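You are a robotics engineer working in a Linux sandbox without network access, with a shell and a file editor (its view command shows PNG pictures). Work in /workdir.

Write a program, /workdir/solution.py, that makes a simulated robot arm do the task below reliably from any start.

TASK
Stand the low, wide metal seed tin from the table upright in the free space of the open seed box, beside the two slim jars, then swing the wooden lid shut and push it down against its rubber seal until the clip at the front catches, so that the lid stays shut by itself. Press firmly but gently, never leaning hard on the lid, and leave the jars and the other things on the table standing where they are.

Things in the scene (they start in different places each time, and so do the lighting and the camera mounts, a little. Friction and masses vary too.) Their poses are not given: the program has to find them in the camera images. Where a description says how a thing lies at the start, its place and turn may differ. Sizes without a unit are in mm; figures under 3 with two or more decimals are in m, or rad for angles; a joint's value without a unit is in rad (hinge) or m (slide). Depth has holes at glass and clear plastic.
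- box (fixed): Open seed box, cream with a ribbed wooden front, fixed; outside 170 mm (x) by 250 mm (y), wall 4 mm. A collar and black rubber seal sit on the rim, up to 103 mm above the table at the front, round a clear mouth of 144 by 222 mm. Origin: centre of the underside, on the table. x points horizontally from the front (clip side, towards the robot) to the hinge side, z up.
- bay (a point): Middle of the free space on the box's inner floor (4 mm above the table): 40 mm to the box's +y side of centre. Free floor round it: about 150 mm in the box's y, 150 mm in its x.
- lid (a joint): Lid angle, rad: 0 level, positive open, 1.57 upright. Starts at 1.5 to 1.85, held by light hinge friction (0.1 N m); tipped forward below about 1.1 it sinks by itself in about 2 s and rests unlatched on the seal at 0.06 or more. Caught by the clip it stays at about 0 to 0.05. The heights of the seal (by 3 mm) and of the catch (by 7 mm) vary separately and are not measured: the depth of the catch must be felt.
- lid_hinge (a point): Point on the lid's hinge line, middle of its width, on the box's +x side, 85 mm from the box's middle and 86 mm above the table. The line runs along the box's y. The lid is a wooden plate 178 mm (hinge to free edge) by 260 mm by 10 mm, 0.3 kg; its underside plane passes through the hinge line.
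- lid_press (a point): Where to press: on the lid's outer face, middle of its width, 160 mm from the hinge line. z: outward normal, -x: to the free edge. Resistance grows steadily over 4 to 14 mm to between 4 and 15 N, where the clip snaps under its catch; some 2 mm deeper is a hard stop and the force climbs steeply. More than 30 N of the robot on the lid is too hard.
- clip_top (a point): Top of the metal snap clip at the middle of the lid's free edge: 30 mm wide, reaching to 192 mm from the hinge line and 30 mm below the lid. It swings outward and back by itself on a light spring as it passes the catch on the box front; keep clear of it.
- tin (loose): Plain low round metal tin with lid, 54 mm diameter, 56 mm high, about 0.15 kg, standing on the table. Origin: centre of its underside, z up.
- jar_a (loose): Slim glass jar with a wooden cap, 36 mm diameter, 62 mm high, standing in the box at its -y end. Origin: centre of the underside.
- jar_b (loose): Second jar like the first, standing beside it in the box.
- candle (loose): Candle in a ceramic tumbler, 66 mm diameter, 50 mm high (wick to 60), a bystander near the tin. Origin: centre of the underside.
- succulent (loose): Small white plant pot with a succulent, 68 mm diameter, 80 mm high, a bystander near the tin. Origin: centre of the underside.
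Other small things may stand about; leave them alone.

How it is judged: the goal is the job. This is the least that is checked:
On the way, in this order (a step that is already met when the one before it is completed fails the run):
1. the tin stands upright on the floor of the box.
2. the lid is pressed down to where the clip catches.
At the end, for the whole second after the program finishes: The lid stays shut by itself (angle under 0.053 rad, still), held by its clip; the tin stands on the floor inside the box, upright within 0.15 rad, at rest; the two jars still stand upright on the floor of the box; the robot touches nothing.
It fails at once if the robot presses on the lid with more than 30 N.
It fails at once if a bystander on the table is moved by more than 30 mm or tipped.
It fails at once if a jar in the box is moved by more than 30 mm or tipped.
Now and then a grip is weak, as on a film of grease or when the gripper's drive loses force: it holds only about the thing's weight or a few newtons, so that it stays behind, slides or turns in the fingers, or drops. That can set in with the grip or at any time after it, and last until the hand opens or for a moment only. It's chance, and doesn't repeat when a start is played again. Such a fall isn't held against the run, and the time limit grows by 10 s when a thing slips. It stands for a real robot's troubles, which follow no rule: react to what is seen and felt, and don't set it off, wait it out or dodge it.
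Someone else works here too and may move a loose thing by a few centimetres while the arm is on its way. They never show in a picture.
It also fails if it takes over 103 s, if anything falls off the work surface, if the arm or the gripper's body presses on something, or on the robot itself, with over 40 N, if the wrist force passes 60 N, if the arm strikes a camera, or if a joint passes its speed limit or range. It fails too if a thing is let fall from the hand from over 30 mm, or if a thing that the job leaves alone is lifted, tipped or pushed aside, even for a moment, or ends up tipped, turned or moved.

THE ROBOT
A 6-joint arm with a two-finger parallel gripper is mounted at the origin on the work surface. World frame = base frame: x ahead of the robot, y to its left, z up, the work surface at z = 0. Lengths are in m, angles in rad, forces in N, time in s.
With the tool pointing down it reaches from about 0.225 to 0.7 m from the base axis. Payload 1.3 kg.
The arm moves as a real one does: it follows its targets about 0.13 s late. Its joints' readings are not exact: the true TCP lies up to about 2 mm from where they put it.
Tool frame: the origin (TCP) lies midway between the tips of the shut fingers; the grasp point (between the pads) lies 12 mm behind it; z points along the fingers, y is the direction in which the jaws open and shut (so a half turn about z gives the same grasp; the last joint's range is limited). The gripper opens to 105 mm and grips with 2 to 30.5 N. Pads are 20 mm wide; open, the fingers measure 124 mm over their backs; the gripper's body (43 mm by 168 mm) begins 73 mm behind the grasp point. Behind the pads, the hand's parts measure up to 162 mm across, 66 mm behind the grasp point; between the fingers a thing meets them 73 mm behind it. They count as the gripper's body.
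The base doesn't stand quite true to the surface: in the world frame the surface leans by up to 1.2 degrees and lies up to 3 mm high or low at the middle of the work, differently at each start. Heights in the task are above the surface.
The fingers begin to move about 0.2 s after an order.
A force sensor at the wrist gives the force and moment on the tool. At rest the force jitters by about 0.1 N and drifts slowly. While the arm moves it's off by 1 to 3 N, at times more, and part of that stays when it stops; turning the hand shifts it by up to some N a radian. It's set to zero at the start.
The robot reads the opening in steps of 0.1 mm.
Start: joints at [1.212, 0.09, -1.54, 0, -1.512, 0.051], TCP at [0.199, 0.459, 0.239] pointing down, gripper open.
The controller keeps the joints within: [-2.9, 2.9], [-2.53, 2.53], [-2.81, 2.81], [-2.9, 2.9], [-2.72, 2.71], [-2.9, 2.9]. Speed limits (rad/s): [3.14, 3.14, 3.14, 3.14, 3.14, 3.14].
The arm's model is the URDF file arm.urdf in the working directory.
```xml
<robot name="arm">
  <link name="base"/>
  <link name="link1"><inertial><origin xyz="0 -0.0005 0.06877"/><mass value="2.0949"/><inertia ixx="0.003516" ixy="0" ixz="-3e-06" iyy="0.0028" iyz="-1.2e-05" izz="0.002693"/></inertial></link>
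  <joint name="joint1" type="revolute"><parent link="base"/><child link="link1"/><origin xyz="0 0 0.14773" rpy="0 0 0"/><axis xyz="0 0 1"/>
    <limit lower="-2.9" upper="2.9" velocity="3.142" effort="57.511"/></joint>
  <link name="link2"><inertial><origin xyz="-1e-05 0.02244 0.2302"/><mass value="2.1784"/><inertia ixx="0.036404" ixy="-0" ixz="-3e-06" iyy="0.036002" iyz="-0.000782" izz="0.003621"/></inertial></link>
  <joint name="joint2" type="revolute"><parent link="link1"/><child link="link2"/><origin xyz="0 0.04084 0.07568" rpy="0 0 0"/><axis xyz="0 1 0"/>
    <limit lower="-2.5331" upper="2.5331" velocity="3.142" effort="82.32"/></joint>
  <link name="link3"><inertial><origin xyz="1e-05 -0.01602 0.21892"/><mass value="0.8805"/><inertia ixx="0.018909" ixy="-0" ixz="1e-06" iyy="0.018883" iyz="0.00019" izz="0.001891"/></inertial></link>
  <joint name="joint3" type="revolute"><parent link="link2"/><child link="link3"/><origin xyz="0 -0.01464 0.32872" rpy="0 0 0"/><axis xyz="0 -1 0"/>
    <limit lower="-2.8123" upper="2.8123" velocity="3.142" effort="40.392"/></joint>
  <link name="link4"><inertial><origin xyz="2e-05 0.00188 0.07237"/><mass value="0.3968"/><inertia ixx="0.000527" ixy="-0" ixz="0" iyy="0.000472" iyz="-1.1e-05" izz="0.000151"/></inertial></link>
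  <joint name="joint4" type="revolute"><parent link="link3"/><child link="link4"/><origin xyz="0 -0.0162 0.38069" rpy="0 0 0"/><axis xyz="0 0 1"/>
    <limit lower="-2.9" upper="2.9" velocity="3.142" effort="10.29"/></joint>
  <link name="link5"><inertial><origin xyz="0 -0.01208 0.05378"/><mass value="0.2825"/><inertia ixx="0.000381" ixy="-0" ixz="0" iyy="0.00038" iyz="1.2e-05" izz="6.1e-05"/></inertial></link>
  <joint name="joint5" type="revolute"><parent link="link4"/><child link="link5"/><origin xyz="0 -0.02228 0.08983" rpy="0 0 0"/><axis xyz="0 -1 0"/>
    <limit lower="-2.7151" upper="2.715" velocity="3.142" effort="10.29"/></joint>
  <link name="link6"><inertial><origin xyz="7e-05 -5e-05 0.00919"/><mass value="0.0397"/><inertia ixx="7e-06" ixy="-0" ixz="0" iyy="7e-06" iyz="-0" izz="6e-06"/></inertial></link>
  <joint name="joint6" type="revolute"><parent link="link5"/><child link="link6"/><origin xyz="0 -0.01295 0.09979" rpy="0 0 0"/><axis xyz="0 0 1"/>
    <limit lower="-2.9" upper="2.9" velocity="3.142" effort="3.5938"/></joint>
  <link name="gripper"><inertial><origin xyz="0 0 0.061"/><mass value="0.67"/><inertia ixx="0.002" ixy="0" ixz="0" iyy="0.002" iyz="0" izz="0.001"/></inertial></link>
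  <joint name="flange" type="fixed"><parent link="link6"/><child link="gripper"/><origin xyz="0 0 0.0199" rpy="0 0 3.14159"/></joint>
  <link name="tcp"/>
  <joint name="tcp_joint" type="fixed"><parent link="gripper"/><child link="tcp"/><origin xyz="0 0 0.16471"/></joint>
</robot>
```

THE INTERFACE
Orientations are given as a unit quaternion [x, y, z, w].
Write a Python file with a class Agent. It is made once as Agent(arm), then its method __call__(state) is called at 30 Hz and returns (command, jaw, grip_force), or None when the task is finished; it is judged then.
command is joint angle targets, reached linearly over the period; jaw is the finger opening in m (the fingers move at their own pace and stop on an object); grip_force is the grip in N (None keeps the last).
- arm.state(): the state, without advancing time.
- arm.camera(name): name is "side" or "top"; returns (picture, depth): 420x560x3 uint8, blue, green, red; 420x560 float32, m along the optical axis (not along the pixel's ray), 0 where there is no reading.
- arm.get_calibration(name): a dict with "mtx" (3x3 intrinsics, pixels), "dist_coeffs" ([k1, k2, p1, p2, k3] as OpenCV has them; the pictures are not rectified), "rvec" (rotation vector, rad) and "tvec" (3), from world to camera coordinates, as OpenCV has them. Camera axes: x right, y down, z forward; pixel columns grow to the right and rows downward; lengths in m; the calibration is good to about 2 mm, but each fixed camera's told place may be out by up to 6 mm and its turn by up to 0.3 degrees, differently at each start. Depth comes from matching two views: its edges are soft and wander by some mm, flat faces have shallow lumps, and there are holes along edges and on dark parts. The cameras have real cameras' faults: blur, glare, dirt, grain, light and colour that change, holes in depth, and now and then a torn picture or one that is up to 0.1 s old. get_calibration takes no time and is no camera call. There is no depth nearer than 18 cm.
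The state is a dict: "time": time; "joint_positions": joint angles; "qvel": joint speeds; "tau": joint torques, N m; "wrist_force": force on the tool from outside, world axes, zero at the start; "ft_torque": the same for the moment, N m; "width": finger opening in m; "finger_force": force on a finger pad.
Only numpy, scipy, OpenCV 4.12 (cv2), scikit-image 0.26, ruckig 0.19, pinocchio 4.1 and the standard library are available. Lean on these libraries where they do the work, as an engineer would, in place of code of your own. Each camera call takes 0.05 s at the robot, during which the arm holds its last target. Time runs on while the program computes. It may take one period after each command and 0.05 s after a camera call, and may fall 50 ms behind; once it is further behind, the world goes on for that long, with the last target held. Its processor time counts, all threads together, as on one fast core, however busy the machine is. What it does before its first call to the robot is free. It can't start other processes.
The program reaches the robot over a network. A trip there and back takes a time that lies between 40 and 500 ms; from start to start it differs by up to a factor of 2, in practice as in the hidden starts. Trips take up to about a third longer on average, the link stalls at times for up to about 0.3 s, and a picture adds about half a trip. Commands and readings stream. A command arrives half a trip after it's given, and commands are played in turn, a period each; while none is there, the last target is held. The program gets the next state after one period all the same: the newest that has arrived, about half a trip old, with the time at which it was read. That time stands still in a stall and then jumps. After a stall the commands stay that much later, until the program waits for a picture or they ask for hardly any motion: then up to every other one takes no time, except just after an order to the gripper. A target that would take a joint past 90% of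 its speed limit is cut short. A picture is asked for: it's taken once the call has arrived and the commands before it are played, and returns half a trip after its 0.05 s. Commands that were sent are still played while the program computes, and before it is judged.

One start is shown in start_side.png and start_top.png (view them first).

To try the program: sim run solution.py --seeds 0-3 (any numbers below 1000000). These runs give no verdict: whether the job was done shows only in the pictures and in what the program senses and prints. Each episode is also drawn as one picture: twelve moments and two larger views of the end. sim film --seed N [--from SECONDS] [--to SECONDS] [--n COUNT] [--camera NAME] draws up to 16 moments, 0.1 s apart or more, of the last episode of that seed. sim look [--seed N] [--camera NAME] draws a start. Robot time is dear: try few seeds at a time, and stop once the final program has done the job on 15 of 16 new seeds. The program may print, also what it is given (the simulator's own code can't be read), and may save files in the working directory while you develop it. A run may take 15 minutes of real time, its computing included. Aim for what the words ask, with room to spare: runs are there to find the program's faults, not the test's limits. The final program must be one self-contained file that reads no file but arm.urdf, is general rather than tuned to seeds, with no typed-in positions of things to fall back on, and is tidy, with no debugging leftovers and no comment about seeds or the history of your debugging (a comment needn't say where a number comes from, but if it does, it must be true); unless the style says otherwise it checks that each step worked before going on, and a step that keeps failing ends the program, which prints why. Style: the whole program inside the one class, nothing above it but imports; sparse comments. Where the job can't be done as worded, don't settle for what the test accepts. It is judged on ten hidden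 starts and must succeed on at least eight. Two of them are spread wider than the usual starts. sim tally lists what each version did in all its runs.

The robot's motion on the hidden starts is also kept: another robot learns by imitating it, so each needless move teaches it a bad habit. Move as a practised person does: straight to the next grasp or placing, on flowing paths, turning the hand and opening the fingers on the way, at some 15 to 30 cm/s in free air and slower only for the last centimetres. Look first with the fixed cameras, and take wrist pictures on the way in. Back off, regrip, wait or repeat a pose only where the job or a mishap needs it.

View /workdir/start_side.png

View /workdir/start_top.png

```bash
cd /workdir; ls -la; cat arm.urdf | head -50; sim --help; sim run --help; sim look --help; nproc; python -V
```

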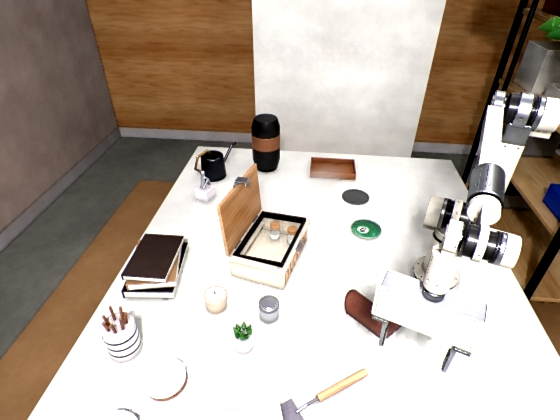

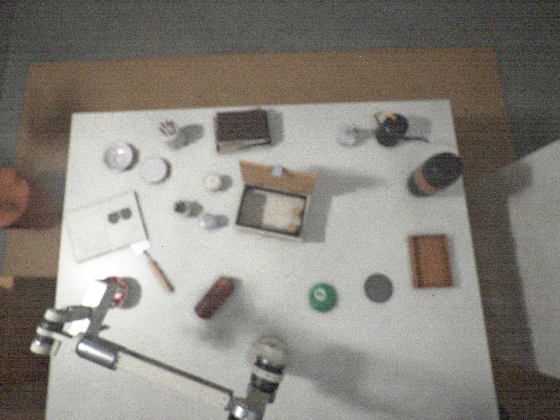

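```text
total 696
drwxr-xr-x  3 agent agent   4096 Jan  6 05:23 .
drwxr-xr-x 23 root  root    4096 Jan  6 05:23 ..
-rw-r--r--  1 agent agent   3019 Jan  1  1970 arm.urdf
drwxr-xr-x  2 agent agent   4096 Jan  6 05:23 pics
-rw-r--r--  1 agent agent 235624 Jan  1  1970 start_side.png
-rw-r--r--  1 agent agent 455331 Jan  1  1970 start_top.png
<robot name="arm">
  <link name="base"/>
  <link name="link1"><inertial><origin xyz="0 -0.0005 0.06877"/><mass value="2.0949"/><inertia ixx="0.003516" ixy="0" ixz="-3e-06" iyy="0.0028" iyz="-1.2e-05" izz="0.002693"/></inertial></link>
  <joint name="joint1" type="revolute"><parent link="base"/><child link="link1"/><origin xyz="0 0 0.14773" rpy="0 0 0"/><axis xyz="0 0 1"/>
    <limit lower="-2.9" upper="2.9" velocity="3.142" effort="57.511"/></joint>
  <link name="link2"><inertial><origin xyz="-1e-05 0.02244 0.2302"/><mass value="2.1784"/><inertia ixx="0.036404" ixy="-0" ixz="-3e-06" iyy="0.036002" iyz="-0.000782" izz="0.003621"/></inertial></link>
  <joint name="joint2" type="revolute"><parent link="link1"/><child link="link2"/><origin xyz="0 0.04084 0.07568" rpy="0 0 0"/><axis xyz="0 1 0"/>
    <limit lower="-2.5331" upper="2.5331" velocity="3.142" effort="82.32"/></joint>
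  <link name="link3"><inertial><origin xyz="1e-05 -0.01602 0.21892"/><mass value="0.8805"/><inertia ixx="0.018909" ixy="-0" ixz="1e-06" iyy="0.018883" iyz="0.00019" izz="0.001891"/></inertial></link>
  <joint name="joint3" type="revolute"><parent link="link2"/><child link="link3"/><origin xyz="0 -0.01464 0.32872" rpy="0 0 0"/><axis xyz="0 -1 0"/>
    <limit lower="-2.8123" upper="2.8123" velocity="3.142" effort="40.392"/></joint>
  <link name="link4"><inertial><origin xyz="2e-05 0.00188 0.07237"/><mass value="0.3968"/><inertia ixx="0.000527" ixy="-0" ixz="0" iyy="0.000472" iyz="-1.1e-05" izz="0.000151"/></inertial></link>
  <joint name="joint4" type="revolute"><parent link="link3"/><child link="link4"/><origin xyz="0 -0.0162 0.38069" rpy="0 0 0"/><axis xyz="0 0 1"/>
    <limit lower="-2.9" upper="2.9" velocity="3.142" effort="10.29"/></joint>
  <link name="link5"><inertial><origin xyz="0 -0.01208 0.05378"/><mass value="0.2825"/><inertia ixx="0.000381" ixy="-0" ixz="0" iyy="0.00038" iyz="1.2e-05" izz="6.1e-05"/></inertial></link>
  <joint name="joint5" type="revolute"><parent link="link4"/><child link="link5"/><origin xyz="0 -0.02228 0.08983" rpy="0 0 0"/><axis xyz="0 -1 0"/>
    <limit lower="-2.7151" upper="2.715" velocity="3.142" effort="10.29"/></joint>
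  <link name="link6"><inertial><origin xyz="7e-05 -5e-05 0.00919"/><mass value="0.0397"/><inertia ixx="7e-06" ixy="-0" ixz="0" iyy="7e-06" iyz="-0" izz="6e-06"/></inertial></link>
  <joint name="joint6" type="revolute"><parent link="link5"/><child link="link6"/><origin xyz="0 -0.01295 0.09979" rpy="0 0 0"/><axis xyz="0 0 1"/>
    <limit lower="-2.9" upper="2.9" velocity="3.142" effort="3.5938"/></joint>
  <link name="gripper"><inertial><origin xyz="0 0 0.061"/><mass value="0.67"/><inertia ixx="0.002" ixy="0" ixz="0" iyy="0.002" iyz="0" izz="0.001"/></inertial></link>
  <joint name="flange" type="fixed"><parent link="link6"/><child link="gripper"/><origin xyz="0 0 0.0199" rpy="0 0 3.14159"/></joint>
  <link name="tcp"/>
  <joint name="tcp_joint" type="fixed"><parent link="gripper"/><child link="tcp"/><origin xyz="0 0 0.16471"/></joint>
</robot>usage: sim [-h] {run,look,film,tally} ...

positional arguments:
  {run,look,film,tally}

options:
  -h, --help            show this help message and exit
usage: sim run [-h] [--seeds SEEDS] [--film] program

positional arguments:
  program

options:
  -h, --help     show this help message and exit
  --seeds SEEDS
  --film
usage: sim look [-h] [--seed SEED] [--camera CAMERA]

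options:
  -h, --help       show this help message and exit
  --seed SEED
  --camera CAMERA
4
Python 3.13.15
```

```bash
cd /workdir; mkdir -p data; cat > cap.py <<'E'
import numpy as np, pickle, time, os
class Agent:
    def __init__(s, arm):
        s.arm=arm
    def __call__(s, st):
        d={'st':st}
        for n in ('side','top'):
            d[n+'_cal']=s.arm.get_calibration(n)
            d[n]=[]
            for i in range(3):
                d[n].append(s.arm.camera(n)); print(n, s.arm.state()['time'])
        k=len([f for f in os.listdir('data') if f.startswith('cap')])
        fn='data/cap%d_%d.pkl'%(k,int(abs(d['side_cal']['tvec'][0])*1e6)%1000)
        pickle.dump(d,open(fn,'wb')); print(fn)
        if k==0: print(st, d['side_cal'], d['top_cal'])
        return None
E
sim run cap.py --seeds 0-7; ls data pics; python -c "import matplotlib; print('mpl')"
```

```text
seed 0: ran (2.61 s)
  peaks (forces smoothed over 0.04 s; joint_speed as a share of its limit): {'wrist_N': 0.01, 'joint_speed': 0.0}
  printed:
    side 0.1583
    side 0.375
    side 0.6167
    top 0.8167
    top 1.05
    top 1.25
    data/cap1_795.pkl
seed 1: ran (2.71 s)
  peaks (forces smoothed over 0.04 s; joint_speed as a share of its limit): {'wrist_N': 0.02, 'joint_speed': 0.0}
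  printed:
    side 0.175
    side 0.4083
    side 0.65
    top 0.875
    top 1.1167
    top 1.3417
    data/cap2_544.pkl
seed 2: ran (2.88 s)
  peaks (forces smoothed over 0.04 s; joint_speed as a share of its limit): {'wrist_N': 0.01, 'joint_speed': 0.0}
  printed:
    side 0.25
    side 0.5
    side 0.7917
    top 1.0333
    top 1.2917
    top 1.525
    data/cap3_806.pkl
seed 3: ran (2.47 s)
  peaks (forces smoothed over 0.04 s; joint_speed as a share of its limit): {'wrist_N': 0.02, 'joint_speed': 0.0}
  printed:
    side 0.1417
    side 0.35
    side 0.5333
    top 0.725
    top 0.925
    top 1.125
    data/cap0_850.pkl
    {'time': 0.0, 'joint_positions': array([ 1.21248960e+00,  9.09479235e-02, -1.54187854e+00,  1.08899945e-04,
           -1.51148832e+00,  5.04999693e-02]), 'qvel': array([-0.00105494,  0.00113491,  0.00074876,  0.00118171, -0.0012722 ,
           -0.00092857]), 'tau': array([ 1.66598131e-01, -1.19601992e+01,  8.22133389e+00, -3.08321056e-01,
           -1.08120249e-02, -2.45462869e-03]), 'wrist_force': array([0., 0., 0.]), 'ft_torque': array([-0.00788792,  0.00123546,  0.00601316]), 'finger_force': 0.0, 'width': 0.10510499999999999} {'mtx': array([[378.23625,   0.     , 281.32   ],
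           [  0.     , 377.85125, 210.3925 ],
           [  0.     ,   0.     ,   1.     ]]), 'dist_coeffs': array([-5.334e-02,  6.130e-02,  9.000e-05,  2.300e-04, -2.032e-02]), 'rvec': array([ 0.14347035, -2.73251535,  1.41282203]), 'tvec': array([0.48685081, 0.2072998 , 1.17654049])} {'mtx': array([[344.4525 ,   0.     , 272.12375],
           [  0.     , 343.56   , 211.46875],
           [  0.     ,   0.     ,   1.     ]]), 'dist_coeffs': array([-0.05142,  0.05377, -0.00019,  0.00067, -0.01749]), 'rvec': array([ 2.12918628, -2.08279505,  0.20470276]), 'tvec': array([-0.02915275,  0.51208854,  1.22943844])}
seed 4: ran (2.38 s)
  peaks (forces smoothed over 0.04 s; joint_speed as a share of its limit): {'wrist_N': 0.01, 'joint_speed': 0.0}
  printed:
    side 0.1417
    side 0.3083
    side 0.4833
    top 0.6667
    top 0.8667
    top 1.025
    data/cap4_395.pkl
seed 5: ran (2.69 s)
  peaks (forces smoothed over 0.04 s; joint_speed as a share of its limit): {'wrist_N': 0.02, 'joint_speed': 0.0}
  printed:
    side 0.1167
    side 0.5083
    side 0.7083
    top 0.9
    top 1.1167
    top 1.3333
    data/cap6_475.pkl
seed 6: ran (2.81 s)
  peaks (forces smoothed over 0.04 s; joint_speed as a share of its limit): {'wrist_N': 0.03, 'joint_speed': 0.0}
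  printed:
    side 0.1583
    side 0.3917
    side 0.6083
    top 0.825
    top 1.2333
    top 1.45
    data/cap5_468.pkl
seed 7: ran (2.84 s)
  peaks (forces smoothed over 0.04 s; joint_speed as a share of its limit): {'wrist_N': 0.01, 'joint_speed': 0.0}
  printed:
    side 0.175
    side 0.425
    side 0.6833
    top 0.9083
    top 1.125
    top 1.4833
    data/cap7_112.pkl
8 run
data:
cap0_850.pkl
cap1_795.pkl
cap2_544.pkl
cap3_806.pkl
cap4_395.pkl
cap5_468.pkl
cap6_475.pkl
cap7_112.pkl

pics:
Traceback (most recent call last):
  File "<string>", line 1, in <module>
    import matplotlib; print('mpl')
    ^^^^^^^^^^^^^^^^^
ModuleNotFoundError: No module named 'matplotlib'
```

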